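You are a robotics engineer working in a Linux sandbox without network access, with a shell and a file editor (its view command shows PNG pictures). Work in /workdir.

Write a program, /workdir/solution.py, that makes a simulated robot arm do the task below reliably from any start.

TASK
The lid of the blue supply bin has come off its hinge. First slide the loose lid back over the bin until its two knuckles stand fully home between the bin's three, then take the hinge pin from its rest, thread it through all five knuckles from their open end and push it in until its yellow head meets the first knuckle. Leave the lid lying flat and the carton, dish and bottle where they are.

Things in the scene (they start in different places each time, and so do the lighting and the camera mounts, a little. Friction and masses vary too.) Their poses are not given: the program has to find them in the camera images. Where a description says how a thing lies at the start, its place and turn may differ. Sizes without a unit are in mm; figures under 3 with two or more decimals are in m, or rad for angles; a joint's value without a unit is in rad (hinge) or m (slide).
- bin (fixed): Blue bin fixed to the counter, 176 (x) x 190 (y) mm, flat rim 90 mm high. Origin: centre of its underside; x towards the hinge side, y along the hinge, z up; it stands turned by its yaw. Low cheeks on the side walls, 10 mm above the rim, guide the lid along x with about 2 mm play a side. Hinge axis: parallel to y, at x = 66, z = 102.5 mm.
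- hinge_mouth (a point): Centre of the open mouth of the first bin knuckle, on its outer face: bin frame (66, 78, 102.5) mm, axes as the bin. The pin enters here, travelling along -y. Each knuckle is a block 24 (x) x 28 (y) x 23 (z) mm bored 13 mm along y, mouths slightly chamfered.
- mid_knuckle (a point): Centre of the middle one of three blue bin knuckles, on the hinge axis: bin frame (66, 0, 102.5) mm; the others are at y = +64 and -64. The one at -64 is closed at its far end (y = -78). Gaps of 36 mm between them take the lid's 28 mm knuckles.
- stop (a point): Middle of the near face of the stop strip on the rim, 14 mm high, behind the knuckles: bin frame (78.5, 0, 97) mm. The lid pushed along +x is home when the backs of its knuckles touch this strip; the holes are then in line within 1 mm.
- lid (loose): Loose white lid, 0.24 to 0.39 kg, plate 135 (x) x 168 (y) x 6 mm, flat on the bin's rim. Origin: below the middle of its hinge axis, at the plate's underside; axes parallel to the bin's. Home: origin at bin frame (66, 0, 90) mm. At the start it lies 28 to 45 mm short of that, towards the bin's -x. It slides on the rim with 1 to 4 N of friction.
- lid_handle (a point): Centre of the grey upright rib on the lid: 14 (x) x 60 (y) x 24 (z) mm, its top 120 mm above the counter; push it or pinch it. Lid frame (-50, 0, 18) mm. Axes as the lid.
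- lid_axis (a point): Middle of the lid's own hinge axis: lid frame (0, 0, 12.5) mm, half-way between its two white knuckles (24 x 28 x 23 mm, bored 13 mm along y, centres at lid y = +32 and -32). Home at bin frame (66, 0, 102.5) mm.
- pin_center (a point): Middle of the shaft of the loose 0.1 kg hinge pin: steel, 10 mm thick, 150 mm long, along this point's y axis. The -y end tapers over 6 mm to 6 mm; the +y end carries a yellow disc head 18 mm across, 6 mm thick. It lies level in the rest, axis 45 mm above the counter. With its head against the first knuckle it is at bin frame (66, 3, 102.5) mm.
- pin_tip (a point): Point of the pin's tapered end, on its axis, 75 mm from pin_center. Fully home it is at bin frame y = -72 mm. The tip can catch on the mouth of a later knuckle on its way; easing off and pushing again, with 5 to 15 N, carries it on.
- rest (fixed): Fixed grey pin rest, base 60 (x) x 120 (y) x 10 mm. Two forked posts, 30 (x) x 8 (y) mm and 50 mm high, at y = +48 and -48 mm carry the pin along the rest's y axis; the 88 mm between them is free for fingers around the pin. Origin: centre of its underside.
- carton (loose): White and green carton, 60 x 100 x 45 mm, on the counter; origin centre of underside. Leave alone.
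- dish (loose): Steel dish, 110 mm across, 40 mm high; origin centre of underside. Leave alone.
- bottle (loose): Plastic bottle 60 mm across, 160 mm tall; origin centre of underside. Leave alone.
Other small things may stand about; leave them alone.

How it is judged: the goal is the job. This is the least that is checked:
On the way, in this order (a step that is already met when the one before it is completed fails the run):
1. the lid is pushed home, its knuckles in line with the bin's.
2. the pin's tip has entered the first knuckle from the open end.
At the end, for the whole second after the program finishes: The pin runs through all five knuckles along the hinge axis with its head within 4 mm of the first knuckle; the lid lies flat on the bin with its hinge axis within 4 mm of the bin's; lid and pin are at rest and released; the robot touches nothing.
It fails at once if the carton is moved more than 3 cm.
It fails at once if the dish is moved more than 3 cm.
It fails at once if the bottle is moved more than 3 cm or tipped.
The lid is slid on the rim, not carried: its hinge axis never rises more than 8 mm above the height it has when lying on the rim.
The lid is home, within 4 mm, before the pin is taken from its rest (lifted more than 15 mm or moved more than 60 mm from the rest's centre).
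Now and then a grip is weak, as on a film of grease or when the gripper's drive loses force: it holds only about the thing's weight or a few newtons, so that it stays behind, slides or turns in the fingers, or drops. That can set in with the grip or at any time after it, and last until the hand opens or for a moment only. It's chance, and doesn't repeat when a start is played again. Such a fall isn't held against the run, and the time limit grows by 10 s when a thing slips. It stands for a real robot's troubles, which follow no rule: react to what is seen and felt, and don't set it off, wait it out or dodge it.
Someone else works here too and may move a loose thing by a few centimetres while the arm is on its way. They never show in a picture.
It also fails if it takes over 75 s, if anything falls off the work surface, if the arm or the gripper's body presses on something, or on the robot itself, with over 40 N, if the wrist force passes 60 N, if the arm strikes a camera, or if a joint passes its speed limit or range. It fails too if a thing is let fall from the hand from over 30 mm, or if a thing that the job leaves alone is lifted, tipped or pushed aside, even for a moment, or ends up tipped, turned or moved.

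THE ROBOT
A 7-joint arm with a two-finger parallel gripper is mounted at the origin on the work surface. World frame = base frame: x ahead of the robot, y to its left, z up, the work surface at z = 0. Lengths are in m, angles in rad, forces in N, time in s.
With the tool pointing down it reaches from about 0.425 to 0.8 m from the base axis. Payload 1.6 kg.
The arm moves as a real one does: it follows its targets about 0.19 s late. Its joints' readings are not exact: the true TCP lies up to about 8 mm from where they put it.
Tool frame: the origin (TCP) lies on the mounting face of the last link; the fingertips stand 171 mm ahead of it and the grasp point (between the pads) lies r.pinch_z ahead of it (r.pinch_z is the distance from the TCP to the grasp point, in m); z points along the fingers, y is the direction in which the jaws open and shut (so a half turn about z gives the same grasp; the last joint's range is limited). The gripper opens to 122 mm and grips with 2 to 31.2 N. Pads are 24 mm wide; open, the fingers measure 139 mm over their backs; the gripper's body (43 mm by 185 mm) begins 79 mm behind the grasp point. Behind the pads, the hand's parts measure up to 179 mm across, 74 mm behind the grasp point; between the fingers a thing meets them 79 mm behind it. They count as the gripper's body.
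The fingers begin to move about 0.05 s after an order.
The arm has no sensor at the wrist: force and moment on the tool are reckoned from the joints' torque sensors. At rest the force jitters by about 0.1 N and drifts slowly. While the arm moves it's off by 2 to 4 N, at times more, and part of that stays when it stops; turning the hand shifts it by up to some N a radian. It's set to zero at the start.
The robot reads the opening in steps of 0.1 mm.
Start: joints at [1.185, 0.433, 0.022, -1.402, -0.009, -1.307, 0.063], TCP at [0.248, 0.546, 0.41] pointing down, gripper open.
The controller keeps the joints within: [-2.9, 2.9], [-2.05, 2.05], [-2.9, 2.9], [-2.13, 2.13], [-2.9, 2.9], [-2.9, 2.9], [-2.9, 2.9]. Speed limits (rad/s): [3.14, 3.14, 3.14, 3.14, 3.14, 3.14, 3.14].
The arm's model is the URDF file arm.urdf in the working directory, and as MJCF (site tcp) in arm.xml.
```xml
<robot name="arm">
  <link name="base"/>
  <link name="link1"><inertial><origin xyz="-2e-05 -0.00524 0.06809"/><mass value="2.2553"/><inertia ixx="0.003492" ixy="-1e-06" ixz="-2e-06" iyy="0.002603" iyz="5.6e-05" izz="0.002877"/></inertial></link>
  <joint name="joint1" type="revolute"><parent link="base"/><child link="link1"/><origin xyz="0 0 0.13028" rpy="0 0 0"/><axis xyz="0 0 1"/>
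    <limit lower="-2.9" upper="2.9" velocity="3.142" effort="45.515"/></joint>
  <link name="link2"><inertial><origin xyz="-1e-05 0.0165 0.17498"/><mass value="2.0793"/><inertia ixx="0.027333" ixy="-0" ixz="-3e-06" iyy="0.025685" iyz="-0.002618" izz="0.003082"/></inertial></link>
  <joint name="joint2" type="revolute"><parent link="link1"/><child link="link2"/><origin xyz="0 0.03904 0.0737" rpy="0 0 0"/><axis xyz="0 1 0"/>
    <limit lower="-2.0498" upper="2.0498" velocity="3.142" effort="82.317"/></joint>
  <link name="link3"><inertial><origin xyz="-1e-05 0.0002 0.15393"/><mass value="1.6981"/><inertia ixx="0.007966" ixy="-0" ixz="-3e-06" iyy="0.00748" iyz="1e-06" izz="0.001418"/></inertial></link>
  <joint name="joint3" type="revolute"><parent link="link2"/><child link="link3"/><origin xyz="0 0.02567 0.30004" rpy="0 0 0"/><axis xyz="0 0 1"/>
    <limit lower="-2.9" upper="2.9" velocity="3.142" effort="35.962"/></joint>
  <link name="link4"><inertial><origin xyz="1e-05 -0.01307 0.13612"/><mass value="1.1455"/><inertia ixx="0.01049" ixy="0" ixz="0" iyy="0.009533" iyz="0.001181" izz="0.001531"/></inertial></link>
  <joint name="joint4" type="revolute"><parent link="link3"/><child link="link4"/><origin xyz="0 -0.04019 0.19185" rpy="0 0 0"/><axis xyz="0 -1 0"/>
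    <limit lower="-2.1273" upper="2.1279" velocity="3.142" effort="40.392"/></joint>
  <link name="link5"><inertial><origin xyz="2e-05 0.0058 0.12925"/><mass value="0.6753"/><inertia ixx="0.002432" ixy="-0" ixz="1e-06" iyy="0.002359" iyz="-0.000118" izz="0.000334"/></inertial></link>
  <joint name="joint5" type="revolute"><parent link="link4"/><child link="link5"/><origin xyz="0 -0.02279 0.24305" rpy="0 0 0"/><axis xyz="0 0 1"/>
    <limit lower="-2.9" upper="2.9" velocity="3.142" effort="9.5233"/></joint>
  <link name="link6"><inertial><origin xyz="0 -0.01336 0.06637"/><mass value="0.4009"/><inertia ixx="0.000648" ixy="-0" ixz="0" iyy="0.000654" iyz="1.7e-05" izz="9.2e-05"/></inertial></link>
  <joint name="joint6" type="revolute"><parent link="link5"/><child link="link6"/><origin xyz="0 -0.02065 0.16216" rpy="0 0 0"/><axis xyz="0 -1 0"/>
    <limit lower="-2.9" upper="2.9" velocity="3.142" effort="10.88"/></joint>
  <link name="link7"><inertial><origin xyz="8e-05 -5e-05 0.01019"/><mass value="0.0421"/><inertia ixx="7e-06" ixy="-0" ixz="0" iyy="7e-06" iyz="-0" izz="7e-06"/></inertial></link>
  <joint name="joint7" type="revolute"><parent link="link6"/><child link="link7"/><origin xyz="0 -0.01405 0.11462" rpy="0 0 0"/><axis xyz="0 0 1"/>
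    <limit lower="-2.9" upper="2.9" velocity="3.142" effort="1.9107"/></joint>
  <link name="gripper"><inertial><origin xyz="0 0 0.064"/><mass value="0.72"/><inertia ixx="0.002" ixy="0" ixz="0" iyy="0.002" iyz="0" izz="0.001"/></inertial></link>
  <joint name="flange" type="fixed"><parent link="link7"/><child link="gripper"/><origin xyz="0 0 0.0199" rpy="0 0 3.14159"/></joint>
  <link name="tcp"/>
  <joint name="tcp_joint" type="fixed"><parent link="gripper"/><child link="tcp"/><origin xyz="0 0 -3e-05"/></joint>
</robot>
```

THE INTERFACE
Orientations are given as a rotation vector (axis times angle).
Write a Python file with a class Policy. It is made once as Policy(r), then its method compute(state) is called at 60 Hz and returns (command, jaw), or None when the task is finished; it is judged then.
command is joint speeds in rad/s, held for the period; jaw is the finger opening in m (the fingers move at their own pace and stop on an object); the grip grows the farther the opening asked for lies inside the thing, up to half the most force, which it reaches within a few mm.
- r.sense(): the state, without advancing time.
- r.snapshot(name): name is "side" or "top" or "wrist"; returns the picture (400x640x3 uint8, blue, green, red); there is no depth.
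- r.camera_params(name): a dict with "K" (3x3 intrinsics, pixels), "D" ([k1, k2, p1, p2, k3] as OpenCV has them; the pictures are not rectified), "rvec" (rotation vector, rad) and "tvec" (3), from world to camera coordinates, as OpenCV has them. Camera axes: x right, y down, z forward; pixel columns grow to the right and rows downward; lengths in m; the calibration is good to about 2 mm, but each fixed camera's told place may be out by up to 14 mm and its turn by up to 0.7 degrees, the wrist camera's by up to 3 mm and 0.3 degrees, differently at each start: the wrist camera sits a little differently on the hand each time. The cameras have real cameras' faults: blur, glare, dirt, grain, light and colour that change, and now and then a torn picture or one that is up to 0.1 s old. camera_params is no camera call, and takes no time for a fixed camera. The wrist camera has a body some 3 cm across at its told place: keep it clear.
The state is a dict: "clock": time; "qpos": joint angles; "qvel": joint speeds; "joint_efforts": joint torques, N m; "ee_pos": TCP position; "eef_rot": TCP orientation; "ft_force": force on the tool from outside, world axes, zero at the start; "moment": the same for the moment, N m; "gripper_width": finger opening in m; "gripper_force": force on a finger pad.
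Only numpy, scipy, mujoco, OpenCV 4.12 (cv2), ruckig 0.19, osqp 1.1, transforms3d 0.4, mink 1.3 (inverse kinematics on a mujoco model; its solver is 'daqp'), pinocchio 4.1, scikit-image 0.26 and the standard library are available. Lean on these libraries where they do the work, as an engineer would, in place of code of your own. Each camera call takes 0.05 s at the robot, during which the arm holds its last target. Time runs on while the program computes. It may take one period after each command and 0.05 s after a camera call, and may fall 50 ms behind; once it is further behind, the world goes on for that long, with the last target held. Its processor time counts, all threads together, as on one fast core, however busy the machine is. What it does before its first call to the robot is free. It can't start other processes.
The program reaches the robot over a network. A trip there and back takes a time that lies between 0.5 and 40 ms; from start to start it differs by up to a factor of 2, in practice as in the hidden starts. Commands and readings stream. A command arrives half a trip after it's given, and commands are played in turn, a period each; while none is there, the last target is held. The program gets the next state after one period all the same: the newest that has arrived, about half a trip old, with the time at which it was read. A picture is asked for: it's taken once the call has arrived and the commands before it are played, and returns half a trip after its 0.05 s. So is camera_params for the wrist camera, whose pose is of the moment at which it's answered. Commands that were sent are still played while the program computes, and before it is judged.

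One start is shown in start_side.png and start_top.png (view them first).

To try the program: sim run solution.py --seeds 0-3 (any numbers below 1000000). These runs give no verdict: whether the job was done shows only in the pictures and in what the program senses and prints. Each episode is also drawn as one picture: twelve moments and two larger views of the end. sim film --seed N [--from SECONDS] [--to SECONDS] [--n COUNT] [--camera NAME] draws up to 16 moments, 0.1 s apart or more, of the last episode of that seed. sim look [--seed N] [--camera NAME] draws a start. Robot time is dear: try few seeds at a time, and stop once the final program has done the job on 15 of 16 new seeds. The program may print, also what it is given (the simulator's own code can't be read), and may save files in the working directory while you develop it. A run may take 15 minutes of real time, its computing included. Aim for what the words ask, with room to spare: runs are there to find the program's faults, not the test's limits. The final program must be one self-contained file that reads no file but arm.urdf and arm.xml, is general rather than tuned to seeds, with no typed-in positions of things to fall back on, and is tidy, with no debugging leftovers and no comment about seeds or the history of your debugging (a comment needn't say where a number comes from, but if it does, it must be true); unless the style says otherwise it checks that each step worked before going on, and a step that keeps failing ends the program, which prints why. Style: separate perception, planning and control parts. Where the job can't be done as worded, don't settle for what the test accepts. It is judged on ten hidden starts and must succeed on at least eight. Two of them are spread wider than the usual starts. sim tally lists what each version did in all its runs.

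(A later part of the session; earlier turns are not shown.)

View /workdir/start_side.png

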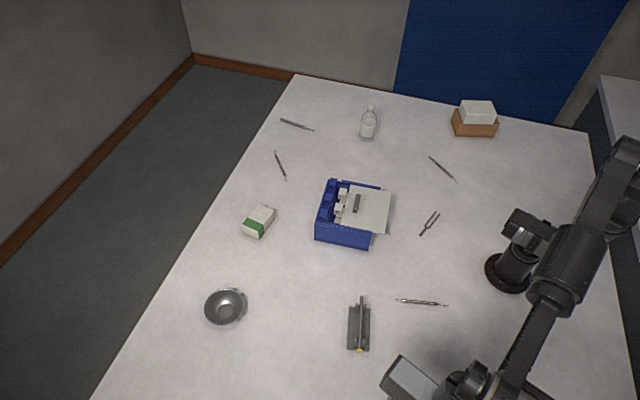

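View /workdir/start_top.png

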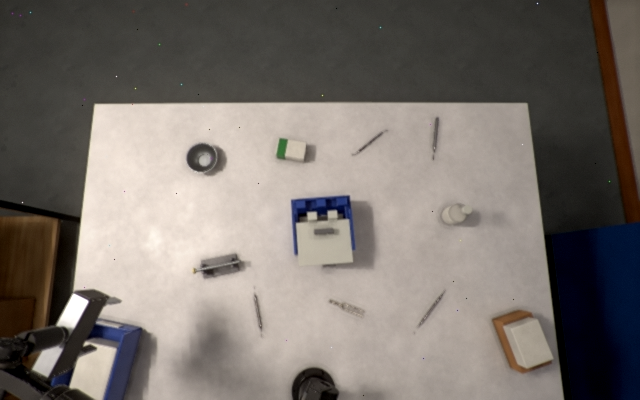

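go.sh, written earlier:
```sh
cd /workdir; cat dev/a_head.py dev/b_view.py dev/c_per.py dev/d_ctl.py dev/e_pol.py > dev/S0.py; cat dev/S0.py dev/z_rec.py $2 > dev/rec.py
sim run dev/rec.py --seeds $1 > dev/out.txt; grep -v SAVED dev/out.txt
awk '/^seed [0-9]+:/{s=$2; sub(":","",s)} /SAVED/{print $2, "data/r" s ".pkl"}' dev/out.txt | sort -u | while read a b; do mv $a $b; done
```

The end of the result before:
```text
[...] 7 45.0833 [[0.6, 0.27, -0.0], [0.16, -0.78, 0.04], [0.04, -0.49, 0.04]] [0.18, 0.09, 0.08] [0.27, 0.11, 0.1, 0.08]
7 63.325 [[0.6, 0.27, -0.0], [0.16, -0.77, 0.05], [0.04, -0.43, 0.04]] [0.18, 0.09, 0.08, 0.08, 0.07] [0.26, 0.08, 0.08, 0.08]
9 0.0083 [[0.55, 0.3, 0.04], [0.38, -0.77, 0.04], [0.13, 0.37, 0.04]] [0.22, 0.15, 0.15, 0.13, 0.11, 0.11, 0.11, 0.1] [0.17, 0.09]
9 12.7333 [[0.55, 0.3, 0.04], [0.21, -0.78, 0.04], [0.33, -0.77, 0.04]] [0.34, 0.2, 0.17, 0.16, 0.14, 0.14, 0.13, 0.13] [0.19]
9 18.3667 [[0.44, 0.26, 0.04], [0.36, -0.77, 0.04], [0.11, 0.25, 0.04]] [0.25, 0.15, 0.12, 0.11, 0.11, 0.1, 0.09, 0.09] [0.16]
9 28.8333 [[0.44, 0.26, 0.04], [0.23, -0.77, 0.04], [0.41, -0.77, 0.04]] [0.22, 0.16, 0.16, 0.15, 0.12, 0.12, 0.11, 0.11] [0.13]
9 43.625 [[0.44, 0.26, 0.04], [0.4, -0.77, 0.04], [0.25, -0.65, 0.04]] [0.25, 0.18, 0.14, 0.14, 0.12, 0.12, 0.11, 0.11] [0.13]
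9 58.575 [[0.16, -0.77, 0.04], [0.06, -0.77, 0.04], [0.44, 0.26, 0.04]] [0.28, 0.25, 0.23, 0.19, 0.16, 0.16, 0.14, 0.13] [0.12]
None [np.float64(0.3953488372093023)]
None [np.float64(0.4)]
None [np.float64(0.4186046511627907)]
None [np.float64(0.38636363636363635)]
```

```bash
cd /workdir; python3 - <<'E'
import sys; sys.path.insert(0,'dev'); from sub import *
f='dev/c_per.py'
sub(f,('''    fits = []
    for _ in range(4):
        best = directions[np.argmax(scores)]
''','''    scores /= scores.max()
    fits = []
    for _ in range(4):
        best, promise = directions[np.argmax(scores)], scores.max()
'''),("shaft + 0.1 * tip + 0.1 * (best[1] in likely)","head + shaft + 0.15 * tip + 0.4 * promise"),("support > 0.5 and x[1] < 0.135","support > 0.52 and x[1] < 0.135"),
("(score / 2, top","(score / 3, top"),("top_score / 2 +","top_score / 3 +"))
E
cat dev/a_head.py dev/b_view.py dev/c_per.py dev/d_ctl.py dev/e_pol.py > dev/S0.py; python3 dev/t4.py 2 3 4 5 6 7 8 9 | grep -v hinge| cut -c1-140;  bash dev/go.sh 7,9 dev/inj1.py
```

```text
2 18 [470.78 300.68  47.87] -1.524 0.56 y0.23 [472.78 301.44  46.64] -1.504 -0.000 [0.88 0.91 1.   0.91 0.76 0.79 0.65] [0.6  0.48] 0.56
2 29 [470.63 298.18  50.99] -1.497 0.52 y0.23 [471.63 300.74  46.66] -1.502 -0.000 [0.7  0.57 0.   0.76 0.79 0.38 0.29] [0.54 0.47] 0.52
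3 17 [588.16 271.12  46.92] -1.429 0.61 y0.34 [588.95 271.17  46.72] -1.418 0.000 [0.65 0.67 0.67 0.97 0.38 0.44 0.15] [0.69 0.58] 0.51
4 18 [590.26 198.48  41.63] -1.780 0.49 y0.40 [588.1  195.36  47.12] -1.781 -0.000 [0.98 0.91 0.67 0.03 0.62 1.   0.56] [0.49 0.56] 0.52
5 18 [441.86 383.77  42.86] -1.859 0.49 y0.34 [440.01 381.45  46.85] -1.860 0.000 [0.86 0.83 0.   0.06 0.53 0.76 0.94] [0.52 0.55] 0.50
6 19 [448.59 336.51  43.97] -1.246 0.59 y0.38 [448.57 334.47  46.71] -1.247 -0.000 [0.74 0.82 0.33 0.26 0.68 0.88 0.71] [0.62 0.6 ] 0.59
6 34 [589.85  77.49   9.  ] -1.676 0.41 y0.37 [592.1   76.12   9.38] -1.637 -0.019 [0.88 0.89 1.   0.35 0.21 0.59 0.74] [0.42 0.41] 0.32
6 37 [590.28  77.47   9.  ] -1.670 0.41 y0.37 [592.12  76.1    9.29] -1.638 -0.021 [0.85 0.83 1.   0.32 0.68 0.09 0.56] [0.42 0.39] 0.30
7 19 [396.79 340.75  47.49] -1.770 0.58 y0.36 [397.22 341.12  46.69] -1.769 -0.000 [0.8  0.83 1.   0.47 0.47 0.21 0.65] [0.6 0.6] 0.54
7 32 [575.85 200.48  11.91] -2.011 0.57 y0.35 [577.61 202.01   7.84] -2.012 -0.000 [0.96 0.94 0.   0.09 0.62 0.32 0.5 ] [0.57 0.66] 0.30
7 51 [575.93 200.52  11.7 ] -2.011 0.60 y0.35 [578.63 203.12   5.54] -2.012 -0.000 [0.75 0.77 1.   0.53 1.   0.26 0.47] [0.6  0.65] 0.29
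8 18 [343.69 370.73  44.65] -1.278 0.45 y0.40 [344.01 369.83  46.1 ] -1.273 -0.000 [0.98 0.93 0.33 0.5  0.29 0.82 0.68] [0.47 0.47] 0.46
8 30 [342.91 371.4   43.32] -1.272 0.48 y0.39 [342.69 369.    46.67] -1.272 -0.000 [0.98 0.93 1.   0.62 0.5  0.76 0.29] [0.5  0.48] 0.48
9 18 [516.07 217.56  44.06] -2.246 0.49 y0.30 [513.31 217.06  47.56] -2.257 0.000 [0.93 0.97 1.   0.47 0.32 0.44 0.21] [0.54 0.59] 0.49
9 35 [511.49 195.81  21.38] -0.325 0.51 y0.30 [509.31 198.07  16.38] -0.328 -0.000 [0.94 0.93 1.   0.32 0.44 0.59 0.32] [0.53 0.57] 0.35
9 38 [512.7  195.44  23.13] -0.319 0.50 y0.30 [509.5  197.98  16.51] -0.328 -0.000 [0.6  0.8  0.33 0.12 0.29 0.26 0.5 ] [0.53 0.58] 0.36
seed 7: ran (53.98 s, 0.41 s of it while the program computed)
  peaks (forces smoothed over 0.04 s; joint_speed as a share of its limit): {'wrist_N': 9.28, 'joint_speed': 0.4}
  printed:
            . fit_bin [654.7 -67.2 104.2] -0.128 q0.99
            . fit_lid [-39.7   0.8   0.6] q0.90
            . fit_bin [654.9 -64.4 104.3] -0.125 q0.97
            . fit_bin [659.2 -56.  104. ] -0.119 q0.90
            . fit_bin [654.4 -67.5 104.6] -0.129 q0.97
            . fit_lid [ 0.8 -0.  -6.3] q0.78
     12.9 s  lid pushed: it is 0.0 mm short of home
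            . sight_pin [396.8 342.   46.1] yaw -1.770 pitch -0.000
            . sight_pin [397.1 343.4  43.2] yaw -1.770 pitch -0.000
            . fit_pin [397.2 340.8  47.2] yaw -1.769 pitch 0.000
     22.4 s  pin gripped
    INJECT ('transit', 0.02, 25) 24.7167
     25.3 s  trying again: the pin slipped out of the fingers
            . sight_pin [588.5 194.4  14.6] yaw -2.026 pitch 0.000
            . sight_pin [588.3 196.3  11. ] yaw -2.047 pitch -0.000
            . fit_pin [588.3 195.8  10. ] yaw -2.048 pitch -0.024
     33.3 s  pin gripped
            . fit_held_pin [ 0.3  0.1 -5.7] yaw 0.001 pitch -0.032 tip [82.3  0.2 -8.4] q1.00
     37.8 s  the pin's tip has shifted -3.2 mm in the hand
     42.4 s  pin fed in 62 mm
            . fit_head_on_hinge [ 0.1 88.5 -6.3]
            . fit_head_on_hinge [ 1.  -0.  -1.5]
     52.7 s  pin pushed: its head is -0.0 mm from the knuckle
            . fit_lid [ 1.5 -2.6  3.6] q0.83
     52.7 s  done: the lid is home and the pin is seated
seed 9: stopped at 45.74 s: the force at the wrist passed 60 N (45.74 s, 0.66 s of it while the program computed)
  peaks (forces smoothed over 0.04 s; joint_speed as a share of its limit): {'wrist_N': 60.47, 'joint_speed': 0.41}
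  printed:
            . fit_bin [518.4  71.4 103.9] 0.113 q0.83
            . fit_lid [-32.4   1.1   5.3] q0.77
            . fit_bin [531.  81. 104.] 0.117 q0.94
            . fit_bin [517.8  99.6 103.5] 0.125 q0.86
            . fit_bin [518.1  71.3 104.4] 0.113 q0.99
            . fit_lid [ 1.1 -0.1 -5.2] q0.81
     12.0 s  lid pushed: it is 0.0 mm short of home
            . sight_pin [513.3 218.   44.1] yaw -2.251 pitch -0.000
            . sight_pin [512.6 213.6  51.6] yaw -2.251 pitch -0.000
            . fit_pin [513.7 216.7  47.1] yaw -2.257 pitch -0.000
     21.4 s  pin gripped
    INJECT ('standoff', 0.02, 25) 25.0583
            . fit_held_pin [0.  0.  1.4] yaw 0.000 pitch 0.125 tip [81.4  0.  11.6] q0.21
            . fit_held_pin [0.  0.  2.1] yaw 0.000 pitch -0.151 tip [ 81.1   0.  -10.2] q0.18
            . fit_held_pin [  0.    0.  -12.7] yaw 0.000 pitch 0.754 tip [59.8  0.  43.4] q0.22
     27.8 s  trying again: the pin is not seen between the fingers as it should be
            . sight_pin [491.4 183.3  11.8] yaw -0.644 pitch -0.000
            . sight_pin [489.7 179.7  15.3] yaw -0.675 pitch 0.000
            . fit_pin [492.  180.5  17.4] yaw -0.650 pitch 0.000
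     38.4 s  trying again: the fingers can't get at the pin
            . sight_pin [491.4 184.1   9. ] yaw -0.649 pitch -0.000
            . sight_pin [488.8 180.3  13.5] yaw -0.675 pitch 0.000
            . fit_pin [492.  181.3  12.9] yaw -0.642 pitch -0.058
seed 7 drawn, picture: /workdir/pics/film_28_7.png
seed 9 drawn, picture: /workdir/pics/film_28_9.png
2 run
```

View /workdir/pics/film_28_9.png

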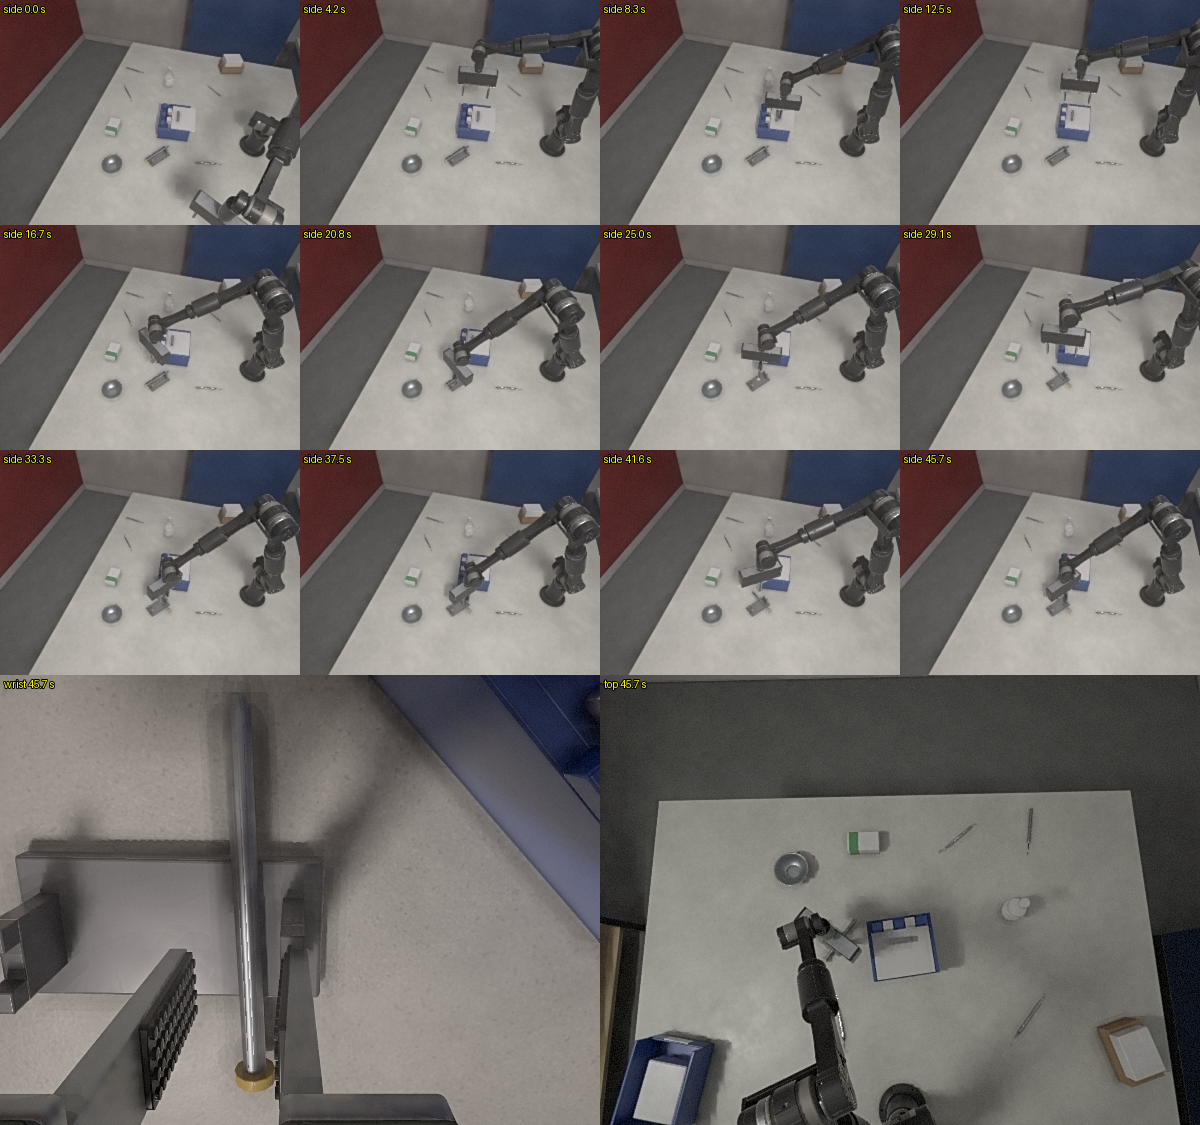

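```bash
cd /workdir; python3 - <<'E'
import sys; sys.path.insert(0,'dev'); from sub import *
f='dev/d_ctl.py'
cut(f,"def grasps(","def threading(",'''def inside(points, corners, margin):
    return np.all((points > corners.min(axis=0) - margin) & (points < corners.max(axis=0) + margin), axis=1).any()


def grasps(pin, bin_pose, rest):
    """(hand pose, jaw opening) for grips clear of the bin and the rest's posts, nearest the centre of mass first."""
    def probes(xs, ys, zs):
        return np.array(list(itertools.product(xs, ys, zs))) * MM
    body = probes((-22, 22), np.linspace(-93, 93, 15), (78,))
    pitch = 0.0 if abs(pin.pitch) < 0.07 else pin.pitch
    options = []
    for station in np.array([0, -15, 12, -30, -42]) * MM:
        hand = frame(*pin([station, 0, 0]) + MM * UP, pin.yaw, pitch)
        for opening in (28, 18):
            half = opening / 2 + FINGER_THICKNESS / MM
            fingers = probes(np.linspace(-12, 12, 5), np.linspace(-half, half, 9), (-11, 20))
            in_bin, in_rest = bin_pose.inverse()(hand(np.r_[body, fingers])), rest.inverse()(hand(fingers))
            if not (any(inside(in_bin, part, MM) for part in BIN_BOXES) or
                    any(inside(in_rest, post, 3 * MM) for post in REST_POSTS)):
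                options.append((pose_of(hand), opening * MM))
                break
    return options


''')
sub('dev/a_head.py',("REST_Z = 45 * MM\n","""REST_Z = 45 * MM
# The rest's posts, in the frame of the pin that lies on them.
REST_POSTS = [box((x - 4, x + 4), (-15, 15), (-45, 5)) for x in (7 - 48, 7 + 48)]
"""))
f='dev/e_pol.py'
sub(f,('''        arm.jaw = 0.028
        for grasp in grasps(self.pin, self.bin):
            yield from arm.move(shifted(grasp, up=0.025))
            if not (yield from arm.move(grasp, 0.04, max_force=6)):
''','''        self.rest = self.rest or self.pin
        above = arm.pose[2]
        for grasp, arm.jaw in grasps(self.pin, self.bin, self.rest):
            yield from arm.move(at_least(grasp, above), 0.1, max_force=10)
            if not (yield from arm.move(grasp, 0.05, max_force=6)):
'''),('''                break
            yield from arm.move(shifted(arm.pose, up=0.025))
''','''                break
            yield from self.rise(above)
'''),("        self.held = None  ","        self.rest = None        # where it first lay\n        self.held = None  "),
("x < 40 * MM","x < 50 * MM"),
('''            goal = threading(self.bin, self.held, threading_depth(self.held), aim)
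''','''            full_depth = threading_depth(self.held)
            goal = threading(self.bin, self.held, full_depth, aim)
'''),("depth < 55 * MM","depth < full_depth - 8 * MM"),
("            yield from arm.set_jaw(0.02)\n","            yield from arm.set_jaw(0.018)\n"))
E
bash dev/go.sh 9 dev/inj1.py;  bash dev/go.sh 10-15
```

```text
seed 9: ran (54.97 s, 0.72 s of it while the program computed)
  peaks (forces smoothed over 0.04 s; joint_speed as a share of its limit): {'wrist_N': 9.47, 'joint_speed': 0.37}
  printed:
            . fit_bin [518.4  71.4 103.9] 0.113 q0.83
            . fit_lid [-32.4   1.1   5.3] q0.77
            . fit_bin [531.  81. 104.] 0.117 q0.94
            . fit_bin [517.8  99.6 103.5] 0.125 q0.86
            . fit_bin [518.1  71.3 104.4] 0.114 q0.99
            . fit_lid [ 1.1 -0.1 -5.5] q0.81
     12.0 s  lid pushed: it is 0.0 mm short of home
            . sight_pin [513.4 218.3  43.3] yaw -2.251 pitch -0.000
            . sight_pin [512.9 214.2  50.6] yaw -2.251 pitch -0.000
            . fit_pin [513.7 216.7  47. ] yaw -2.257 pitch -0.000
     21.7 s  pin gripped
    INJECT ('standoff', 0.02, 25) 25.3833
            . fit_held_pin [0. 0. 1.] yaw 0.000 pitch 0.083 tip [81.7  0.   7.8] q0.18
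            . fit_held_pin [0. 0. 6.] yaw 0.000 pitch 0.348 tip [77.1  0.  34. ] q0.23
            . fit_held_pin [0.  0.  0.8] yaw 0.000 pitch -0.353 tip [ 76.9   0.  -27.6] q0.39
     28.2 s  trying again: the pin is not seen between the fingers as it should be
            . sight_pin [501.9 175.3  13.1] yaw -0.942 pitch 0.000
            . sight_pin [503.2 174.2  17.1] yaw -0.922 pitch 0.000
            . fit_pin [503.6 173.8  17.7] yaw -0.920 pitch 0.000
     33.3 s  trying again: the fingers can't get at the pin
            . sight_pin [502.1 175.   14. ] yaw -0.942 pitch 0.000
            . sight_pin [504.3 173.4  19.3] yaw -0.922 pitch 0.000
            . fit_pin [503.2 174.4  16.6] yaw -0.920 pitch 0.000
     39.5 s  trying again: the fingers can't get at the pin
            . sight_pin [503.4 176.7  12.3] yaw -0.916 pitch 0.000
            . sight_pin [503.3 174.3  17. ] yaw -0.922 pitch 0.000
            . fit_pin [501.8 174.6  10.5] yaw -0.934 pitch -0.076
     45.8 s  trying again: the fingers can't get at the pin
            . sight_pin [502.2 174.5  15.7] yaw -0.942 pitch 0.000
            . sight_pin [503.8 173.8  18.2] yaw -0.922 pitch 0.000
            . fit_pin [503.1 174.5  16.6] yaw -0.920 pitch 0.000
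     52.0 s  trying again: the fingers can't get at the pin
     53.1 s  giving up: too many attempts went wrong
seed 9 drawn, picture: /workdir/pics/film_29_9.png
1 run
seed 10: ran (43.98 s, 0.32 s of it while the program computed)
  peaks (forces smoothed over 0.04 s; joint_speed as a share of its limit): {'wrist_N': 8.7, 'joint_speed': 0.29}
  printed:
            . fit_bin [ 576.2 -150.6  101. ] -0.161 q0.99
            . fit_lid [-35.7  -0.5   2.7] q0.88
            . fit_bin [ 573.7 -146.5  100.7] -0.156 q0.94
            . fit_bin [ 575.  -126.6  100.6] -0.155 q0.91
            . fit_bin [ 575.9 -150.7  101.3] -0.160 q0.97
            . fit_lid [ 1.  -1.7 -8.2] q0.80
     12.9 s  lid pushed: it is 0.0 mm short of home
            . sight_pin [423.1 278.1  39.7] yaw -1.539 pitch -0.000
            . sight_pin [420.7 277.2  42.8] yaw -1.555 pitch -0.000
            . fit_pin [421.3 275.1  45.5] yaw -1.554 pitch 0.000
     22.9 s  pin gripped
            . fit_held_pin [ 0.   0.  -2.9] yaw 0.000 pitch -0.001 tip [82.   0.  -2.9] q1.00
     32.5 s  pin fed in 66 mm
            . fit_head_on_hinge [ 1.1 85.3 -5.9]
            . fit_head_on_hinge [ 1.3 -0.1 -1.5]
     42.7 s  pin pushed: its head is -0.1 mm from the knuckle
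            . fit_lid [ 0.7 -2.7 -5.1] q0.76
     42.7 s  done: the lid is home and the pin is seated
seed 11: ran (43.45 s, 0.38 s of it while the program computed)
  peaks (forces smoothed over 0.04 s; joint_speed as a share of its limit): {'wrist_N': 9.13, 'joint_speed': 0.29}
  printed:
            . fit_bin [ 562.2 -126.   104. ] -0.215 q0.99
            . fit_lid [-42.    1.1   5.7] q0.75
            . fit_bin [ 549.3 -121.8  103.8] -0.202 q0.89
            . fit_bin [ 579.3 -129.   104. ] -0.206 q0.88
            . fit_bin [ 562.1 -126.3  104.5] -0.214 q0.98
            . fit_lid [1.  0.2 1.9] q0.78
     12.6 s  lid pushed: it is 0.0 mm short of home
            . sight_pin [457.5 369.9  42.9] yaw -1.597 pitch -0.000
            . sight_pin [457.7 369.   43. ] yaw -1.592 pitch -0.000
            . fit_pin [457.7 367.7  45.6] yaw -1.593 pitch -0.000
     22.3 s  pin gripped
            . fit_held_pin [-0.   0.   0.4] yaw 0.000 pitch -0.008 tip [82.   0.  -0.3] q0.96
     31.8 s  pin fed in 65 mm
            . fit_head_on_hinge [-1.3 87.2 -6.1]
            . fit_head_on_hinge [ 0.9  0.1 -1.5]
     42.1 s  pin pushed: its head is 0.1 mm from the knuckle
            . fit_lid [ 1.7  0.2 15.6] q0.76
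     42.1 s  done: the lid is home and the pin is seated
seed 12: ran (43.43 s, 0.33 s of it while the program computed)
  peaks (forces smoothed over 0.04 s; joint_speed as a share of its limit): {'wrist_N': 9.95, 'joint_speed': 0.3}
  printed:
            . fit_bin [512.5 -78.8 104.1] -0.148 q0.99
            . fit_lid [-38.8  -0.2  -0.1] q0.88
            . fit_bin [511.4 -66.4 104.1] -0.148 q0.99
            . fit_bin [518.8 -74.2 104.2] -0.134 q0.91
            . fit_bin [512.2 -79.1 104.5] -0.150 q0.96
            . fit_lid [ 0.6 -0.2 -2. ] q0.69
     12.4 s  lid pushed: it is 0.0 mm short of home
            . sight_pin [409.3 398.6  45.8] yaw -1.581 pitch -0.000
            . sight_pin [408.  399.8  44.9] yaw -1.576 pitch -0.000
            . fit_pin [409.  396.6  49.2] yaw -1.575 pitch 0.000
     22.7 s  pin gripped
            . fit_held_pin [-6.1 -0.  -2.9] yaw 0.000 pitch -0.007 tip [75.9  0.  -3.5] q0.96
     27.6 s  the pin's tip has shifted -2.6 mm in the hand
     32.1 s  pin fed in 61 mm
            . fit_head_on_hinge [ 0.  84.3 -5.7]
            . fit_head_on_hinge [ 1.4  0.2 -1.5]
     42.1 s  pin pushed: its head is 0.2 mm from the knuckle
            . fit_lid [ 1.4 -2.7 10.8] q0.70
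     42.1 s  done: the lid is home and the pin is seated
seed 13: ran (43.69 s, 0.28 s of it while the program computed)
  peaks (forces smoothed over 0.04 s; joint_speed as a share of its limit): {'wrist_N': 9.35, 'joint_speed': 0.35}
  printed:
            . fit_bin [ 635.3 -106.4  104.3] -0.112 q0.99
            . fit_lid [-43.3   1.2   4.4] q0.82
            . fit_bin [648.3 -94.8 104.4] -0.112 q0.86
            . fit_bin [ 628.2 -104.8  104.3] -0.102 q0.90
            . fit_bin [ 635.8 -105.9  103.9] -0.111 q0.74
            . fit_bin [ 635.4 -106.7  104.6] -0.112 q0.96
            . fit_lid [ 0.7  0.1 -0.8] q0.90
     13.9 s  lid pushed: it is 0.0 mm short of home
            . sight_pin [480.  200.7  43.3] yaw -1.131 pitch -0.000
            . sight_pin [478.9 199.9  43. ] yaw -1.126 pitch 0.000
            . fit_pin [480.2 198.7  47. ] yaw -1.123 pitch 0.000
     23.2 s  pin gripped
            . fit_held_pin [-0.1  0.1 -1.9] yaw 0.000 pitch -0.008 tip [81.9  0.1 -2.6] q1.00
     32.2 s  pin fed in 66 mm
            . fit_head_on_hinge [-0.2 85.4 -5.9]
            . fit_head_on_hinge [ 0.5  0.3 -1.5]
     42.4 s  pin pushed: its head is 0.3 mm from the knuckle
            . fit_lid [ 1.6  0.6 18.8] q0.88
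     42.4 s  done: the lid is home and the pin is seated
seed 14: ran (42.88 s, 0.28 s of it while the program computed)
  peaks (forces smoothed over 0.04 s; joint_speed as a share of its limit): {'wrist_N': 10.0, 'joint_speed': 0.45}
  printed:
            . fit_bin [521.6  47.4 104.4] 0.151 q0.99
            . fit_lid [-33.9   0.3  -1.2] q0.86
            . fit_bin [516.1  64.3 104.6] 0.169 q0.97
            . fit_bin [530.4  49.5 104.2] 0.162 q0.98
            . fit_bin [521.6  47.1 104.5] 0.150 q0.97
            . fit_lid [ 0.5 -0.1 -1.3] q0.63
     12.0 s  lid pushed: it is 0.0 mm short of home
            . sight_pin [566.4 311.1  44.5] yaw -2.068 pitch -0.000
            . sight_pin [567.9 312.9  42. ] yaw -2.068 pitch -0.000
            . fit_pin [567.  309.6  47. ] yaw -2.065 pitch -0.000
     22.1 s  pin gripped
            . fit_held_pin [ 0.3  0.1 -1.3] yaw 0.001 pitch -0.015 tip [82.3  0.2 -2.5] q1.00
     31.2 s  pin fed in 63 mm
            . fit_head_on_hinge [-0.7 87.8 -6.2]
            . fit_head_on_hinge [ 0.5  0.4 -1.5]
     41.5 s  pin pushed: its head is 0.4 mm from the knuckle
            . fit_lid [ 1.3 -0.9 10.8] q0.68
     41.5 s  done: the lid is home and the pin is seated
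seed 15: ran (42.08 s, 0.34 s of it while the program computed)
  peaks (forces smoothed over 0.04 s; joint_speed as a share of its limit): {'wrist_N': 9.3, 'joint_speed': 0.29}
  printed:
            . fit_bin [558.4 -42.7 104.5] -0.208 q0.96
            . fit_lid [-35.   -0.6  -2.6] q0.79
            . fit_bin [559.5 -33.  104.7] -0.198 q0.99
            . fit_bin [549.8 -29.9 104.4] -0.200 q0.92
            . fit_bin [558.  -43.1 105. ] -0.209 q0.96
            . fit_lid [ 0.7 -0.3 -3.9] q0.72
     12.0 s  lid pushed: it is 0.0 mm short of home
            . sight_pin [425.5 239.2  43.7] yaw -1.770 pitch -0.000
            . sight_pin [424.8 240.   43.9] yaw -1.765 pitch -0.000
            . fit_pin [424.6 236.2  49. ] yaw -1.767 pitch 0.000
     21.6 s  pin gripped
            . fit_held_pin [-0.  -0.  -3.4] yaw -0.000 pitch -0.007 tip [82. -0. -4.] q1.00
     26.1 s  the pin's tip has shifted -3.2 mm in the hand
     30.6 s  pin fed in 65 mm
            . fit_head_on_hinge [ 0.1 86.3 -6. ]
            . fit_head_on_hinge [ 1.4  0.1 -1.5]
     40.8 s  pin pushed: its head is 0.1 mm from the knuckle
            . fit_lid [ 1.4 -0.4  6.6] q0.52
     40.8 s  done: the lid is home and the pin is seated
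seed 10 drawn, picture: /workdir/pics/film_35_10.png
seed 11 drawn, picture: /workdir/pics/film_35_11.png
seed 12 drawn, picture: /workdir/pics/film_35_12.png
seed 13 drawn, picture: /workdir/pics/film_35_13.png
seed 14 drawn, picture: /workdir/pics/film_35_14.png
seed 15 drawn, picture: /workdir/pics/film_35_15.png
6 run
```

```bash
cd /workdir; python3 - <<'E'
import sys; sys.path.insert(0,'dev'); from sub import *
sub('dev/a_head.py',("A hand pose is (x, y, z, yaw, pitch) of the grasp point: at pitch 0 the fingers\npoint down and the tool's x axis (the camera's side) points along yaw.","A hand pose is (x, y, z, yaw, pitch, roll) of the grasp point: without pitch and\nroll the fingers point down and the tool's x axis (the camera's side) points along yaw."),
('''        return np.arcsin(self.rot[2, 0])
''','''        return np.arcsin(self.rot[2, 0])

    @property
    def roll(self):
        return np.arctan2(self.rot[2, 1], self.rot[2, 2])
'''))
sub('dev/c_per.py',("counter_z + REST_Z)[0], MM","counter_z + REST_Z)[0], 0.3 * MM"))
f='dev/d_ctl.py'
sub(f,("hand.pitch])","hand.pitch, hand.roll])"))
cut(f,"def grasps(","def threading(",'''def grasps(pin, bin_pose, rest):
    """(hand frame, jaw opening) for grips that keep clear of the bin and the rest's posts.

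    Upright grips near the centre of mass come first; beside the bin the hand has to lean away from it.
    """
    def probes(xs, ys, zs):
        return np.array(list(itertools.product(xs, ys, zs))) * MM

    def is_clear(hand, opening):
        half = (opening / 2 + FINGER_THICKNESS) / MM
        fingers = hand(probes(np.linspace(-12, 12, 5), np.linspace(-half, half, 9), (-11, 20, 50, 70)))
        body = hand(probes((-22, 0, 22), np.linspace(-93, 93, 31), (77, 90)))
        in_bin, in_rest = bin_pose.inverse()(np.r_[body, fingers]), rest.inverse()(fingers)
        return not (any(inside(in_bin, part, 2 * MM) for part in BIN_BOXES)
                    or any(inside(in_rest, post, 3 * MM) for post in REST_POSTS))
    pitch = 0.0 if abs(pin.pitch) < 0.09 else pin.pitch
    options = {}
    for roll, station, opening in itertools.product((0, 0.12, -0.12, 0.24, -0.24, 0.36, -0.36),
                                                    (0, -15, 12, -30, -42), (28 * MM, 18 * MM)):
        hand = frame(*pin([station * MM, 0, 0]) + MM * UP, pin.yaw, pitch, roll)
        if station not in options and (roll == 0 or opening < 20 * MM) and is_clear(hand, opening):
            options[station] = hand, opening
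    return list(options.values())


''')
f='dev/e_pol.py'
cut(f,"        above = arm.pose[2]\n","        for _ in range(3):\n            yield from arm.set_jaw(0.0)",'''        for hand, arm.jaw in grasps(self.pin, self.bin, self.rest):
            above = pose_of(hand @ frame(0, 0, 0.055))
            yield from arm.move(above, 0.1, max_force=10)
            if not (yield from arm.move(pose_of(hand), 0.05, max_force=6)):
                yield from arm.move(shifted(arm.pose, up=MM))
            yield from arm.settle()
            if arm.hand.inverse()(self.pin.pos)[2] > -arm.tip_drop:
                break
            yield from arm.move(above, 0.1)
        else:
            raise Setback("the fingers can't get at the pin")
''')
sub(f,("abs(slip) > 6 * MM","abs(slip) > 10 * MM"),("self.held, -8 * MM, aim","self.held, -12 * MM, aim"),
("        place = pose_of(self.pin @ self.held.inverse())\n","        place = pose_of(self.pin @ frame(0, 0, 0, roll=self.grip_roll) @ self.held.inverse())\n"),
("        self.held = frame(held.pos[0], 0, held.pos[2], 0, held.pitch)\n","        self.held, self.grip_roll = frame(held.pos[0], 0, held.pos[2], 0, held.pitch), hand.roll\n"),
("        self.steps = self.run()","        self.grip_roll = 0.0    # how far the hand leant to grip it\n        self.steps = self.run()"))
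E
sed -i "s/^_spy('fit_bin.*//" dev/z_rec.py
mk(){ (cat dev/inj.py; echo "KINDS=[$1]") > dev/inj2.py; }
bash dev/go.sh 9 dev/inj1.py
mk "('shallow',.0108,70)"; bash dev/go.sh 16 dev/inj2.py
mk "('mid',.0108,50)"; bash dev/go.sh 17 dev/inj2.py
mk "('transit',.0104,4)"; bash dev/go.sh 18 dev/inj2.py
cat > dev/inj3.py <<'E'

_Q = Policy
class Policy(_Q):
    def thread_pin(s):
        b = s.bin; s.bin = b @ frame(0, 0, 0.0062); g = yield from super().thread_pin(); s.bin = b; return g
E
bash dev/go.sh 19 dev/inj3.py
```

```text
seed 9: ran (65.84 s, 0.42 s of it while the program computed)
  peaks (forces smoothed over 0.04 s; joint_speed as a share of its limit): {'wrist_N': 11.24, 'joint_speed': 0.37}
  printed:
     12.0 s  lid pushed: it is 0.0 mm short of home
            . sight_pin [513.3 217.5  45.6] yaw -2.251 pitch -0.000
            . sight_pin [512.3 213.9  51.4] yaw -2.257 pitch -0.000
            . fit_pin [513.6 216.6  47.2] yaw -2.257 pitch -0.000
     21.8 s  pin gripped
    INJECT ('standoff', 0.02, 25) 25.4833
            . fit_held_pin [ 0.  -0.   2.3] yaw 0.000 pitch 0.085 tip [81.7  0.   9.2] q0.18
            . fit_held_pin [ 0.  -0.   4.2] yaw -0.000 pitch 0.248 tip [79.5 -0.  24.4] q0.27
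            . fit_held_pin [ 0.   0.  -1.7] yaw -0.000 pitch -0.613 tip [ 67.1   0.  -48.9] q0.36
     28.3 s  trying again: the pin is not seen between the fingers as it should be
            . sight_pin [491.5 175.6  14.4] yaw -0.749 pitch 0.000
            . sight_pin [490.4 174.3  15.2] yaw -0.754 pitch 0.000
            . fit_pin [491.9 173.5  17.7] yaw -0.752 pitch 0.000
     36.6 s  pin gripped
            . fit_held_pin [42.9  0.  -8.2] yaw -0.000 pitch -0.065 tip [124.7  -0.  -13.5] q0.91
     41.0 s  the pin's tip has shifted -8.0 mm in the hand
     44.6 s  pin fed in 2 mm
            . fit_held_pin [42.9  0.  -8.2] yaw -0.000 pitch -0.064 tip [124.7   0.  -13.5] q0.91
     48.8 s  pin fed in 1 mm
            . fit_held_pin [42.9  0.  -8.3] yaw -0.000 pitch -0.066 tip [124.7   0.  -13.7] q0.97
     55.9 s  pin fed in 104 mm
            . fit_head_on_hinge [ 1.3 48.1 -1.5]
            . fit_head_on_hinge [ 1.4  0.1 -1.5]
     64.5 s  pin pushed: its head is 0.1 mm from the knuckle
     64.5 s  done: the lid is home and the pin is seated
seed 9 drawn, picture: /workdir/pics/film_36_9.png
1 run
seed 16: ran (62.98 s, 0.48 s of it while the program computed)
  peaks (forces smoothed over 0.04 s; joint_speed as a share of its limit): {'wrist_N': 9.9, 'joint_speed': 0.32}
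  printed:
     12.1 s  lid pushed: it is 0.0 mm short of home
            . sight_pin [543.9 402.6  43.9] yaw -1.288 pitch -0.000
            . sight_pin [541.7 403.7  44. ] yaw -1.283 pitch -0.000
            . fit_pin [543.3 402.3  46.4] yaw -1.281 pitch 0.000
     22.1 s  pin gripped
            . fit_held_pin [-1.2  0.1 -0.7] yaw 0.000 pitch -0.018 tip [80.8  0.1 -2.3] q0.93
    INJECT ('shallow', 0.0108, 70) 28.9
     30.6 s  pin fed in 46 mm
            . fit_head_on_hinge None
            . fit_head_on_hinge None
            . fit_head_on_hinge None
     34.8 s  trying again: the pin is not in the hinge
            . sight_pin [525.7 180.3   9. ] yaw -1.655 pitch -0.000
            . sight_pin [525.8 180.4   9. ] yaw -1.649 pitch -0.000
            . fit_pin [525.7 179.7   8.6] yaw -1.657 pitch -0.027
     43.5 s  pin gripped
            . fit_held_pin [ 0.6  0.1 -4.5] yaw 0.000 pitch -0.045 tip [82.6  0.1 -8.2] q0.90
     51.5 s  pin fed in 64 mm
            . fit_head_on_hinge [-0.8 85.  -5.9]
            . fit_head_on_hinge [ 0.7  0.5 -1.5]
     61.7 s  pin pushed: its head is 0.5 mm from the knuckle
     61.7 s  done: the lid is home and the pin is seated
seed 16 drawn, picture: /workdir/pics/film_37_16.png
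1 run
seed 17: ran (67.58 s, 0.44 s of it while the program computed)
  peaks (forces smoothed over 0.04 s; joint_speed as a share of its limit): {'wrist_N': 9.46, 'joint_speed': 0.29}
  printed:
     12.1 s  lid pushed: it is 0.0 mm short of home
            . sight_pin [511.7 180.4  41.4] yaw -1.487 pitch 0.000
            . sight_pin [510.  180.1  43.2] yaw -1.492 pitch -0.000
            . fit_pin [510.7 177.2  47.8] yaw -1.493 pitch -0.000
     21.8 s  pin gripped
            . fit_held_pin [-0.   0.  -1.9] yaw 0.000 pitch -0.024 tip [81.9  0.  -3.8] q1.00
     25.9 s  the pin's tip has shifted -3.0 mm in the hand
    INJECT ('mid', 0.0108, 50) 29.4333
     31.1 s  pin fed in 18 mm
            . fit_held_pin [-38.9   0.    0.6] yaw 0.000 pitch -0.095 tip [42.8  0.  -7.2] q1.00
     33.1 s  the pin's tip has shifted -3.4 mm in the hand
     37.8 s  trying again: the pin has moved too far in the fingers
            . sight_pin [513.5 161.8  44.2] yaw -1.492 pitch 0.000
            . sight_pin [512.6 161.6  44.1] yaw -1.497 pitch -0.000
            . fit_pin [513.3 159.5  47.8] yaw -1.495 pitch -0.000
     46.7 s  pin gripped
            . fit_held_pin [ 0.2  0.  -1.9] yaw 0.000 pitch -0.022 tip [82.2  0.  -3.7] q1.00
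     50.7 s  the pin's tip has shifted -2.8 mm in the hand
     56.0 s  pin fed in 64 mm
            . fit_head_on_hinge [ 1.2 86.6 -6.1]
            . fit_head_on_hinge [ 0.5  0.2 -1.5]
     66.3 s  pin pushed: its head is 0.2 mm from the knuckle
     66.3 s  done: the lid is home and the pin is seated
seed 17 drawn, picture: /workdir/pics/film_38_17.png
1 run
seed 18: ran (42.54 s, 0.4 s of it while the program computed)
  peaks (forces smoothed over 0.04 s; joint_speed as a share of its limit): {'wrist_N': 9.24, 'joint_speed': 0.25}
  printed:
     13.1 s  lid pushed: it is 0.0 mm short of home
            . sight_pin [570.4 146.8  46.2] yaw -1.874 pitch -0.000
            . sight_pin [569.8 143.9  49.8] yaw -1.880 pitch 0.000
            . fit_pin [570. 146.  47.] yaw -1.880 pitch -0.000
     22.3 s  pin gripped
    INJECT ('transit', 0.0104, 4) 24.6333
            . fit_held_pin [-0.   0.1 -8.5] yaw 0.000 pitch -0.003 tip [82.   0.1 -8.7] q1.00
     26.5 s  the pin's tip has shifted -8.0 mm in the hand
     31.1 s  pin fed in 67 mm
            . fit_head_on_hinge [-0.4 82.3 -5.6]
            . fit_head_on_hinge [ 0.9 -0.1 -1.5]
     41.2 s  pin pushed: its head is -0.1 mm from the knuckle
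     41.2 s  done: the lid is home and the pin is seated
seed 18 drawn, picture: /workdir/pics/film_39_18.png
1 run
seed 19: stopped at 75.00 s: out of time (75.0 s, 0.52 s of it while the program computed)
  peaks (forces smoothed over 0.04 s; joint_speed as a share of its limit): {'wrist_N': 11.57, 'joint_speed': 0.37}
  printed:
     12.4 s  lid pushed: it is 0.0 mm short of home
            . sight_pin [461.  384.1  44.3] yaw -1.215 pitch -0.000
            . sight_pin [458.7 386.2  42.4] yaw -1.204 pitch -0.000
            . fit_pin [460.4 383.4  46.9] yaw -1.211 pitch 0.000
     22.4 s  pin gripped
            . fit_held_pin [-0.1  0.1 -1.3] yaw 0.000 pitch -0.016 tip [81.8  0.1 -2.6] q0.89
     30.4 s  pin fed in -1 mm
            . fit_held_pin [-0.1  0.1 -1.5] yaw 0.000 pitch -0.012 tip [81.9  0.1 -2.5] q0.89
     35.2 s  pin fed in -1 mm
            . fit_held_pin [-0.1  0.1 -1.4] yaw 0.000 pitch -0.013 tip [81.9  0.1 -2.5] q0.79
     40.2 s  pin fed in -0 mm
            . fit_held_pin [-0.1  0.1 -1.5] yaw 0.000 pitch -0.078 tip [81.6  0.1 -7.9] q0.86
     41.8 s  the pin's tip has shifted -5.6 mm in the hand
     45.7 s  pin fed in -1 mm
            . fit_held_pin [-0.1  0.1 -1.5] yaw 0.000 pitch -0.077 tip [81.6  0.1 -7.8] q0.75
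     50.1 s  pin fed in -1 mm
     56.9 s  trying again: the pin won't enter the knuckles
            . sight_pin None
            . sight_pin None
            . sight_pin [462.3 382.8  43.8] yaw -1.215 pitch -0.000
            . sight_pin [460.  383.8  43.6] yaw -1.210 pitch -0.000
            . fit_pin [461.4 381.8  46.8] yaw -1.213 pitch 0.000
     72.1 s  pin gripped
seed 19 drawn, picture: /workdir/pics/film_40_19.png
1 run
```

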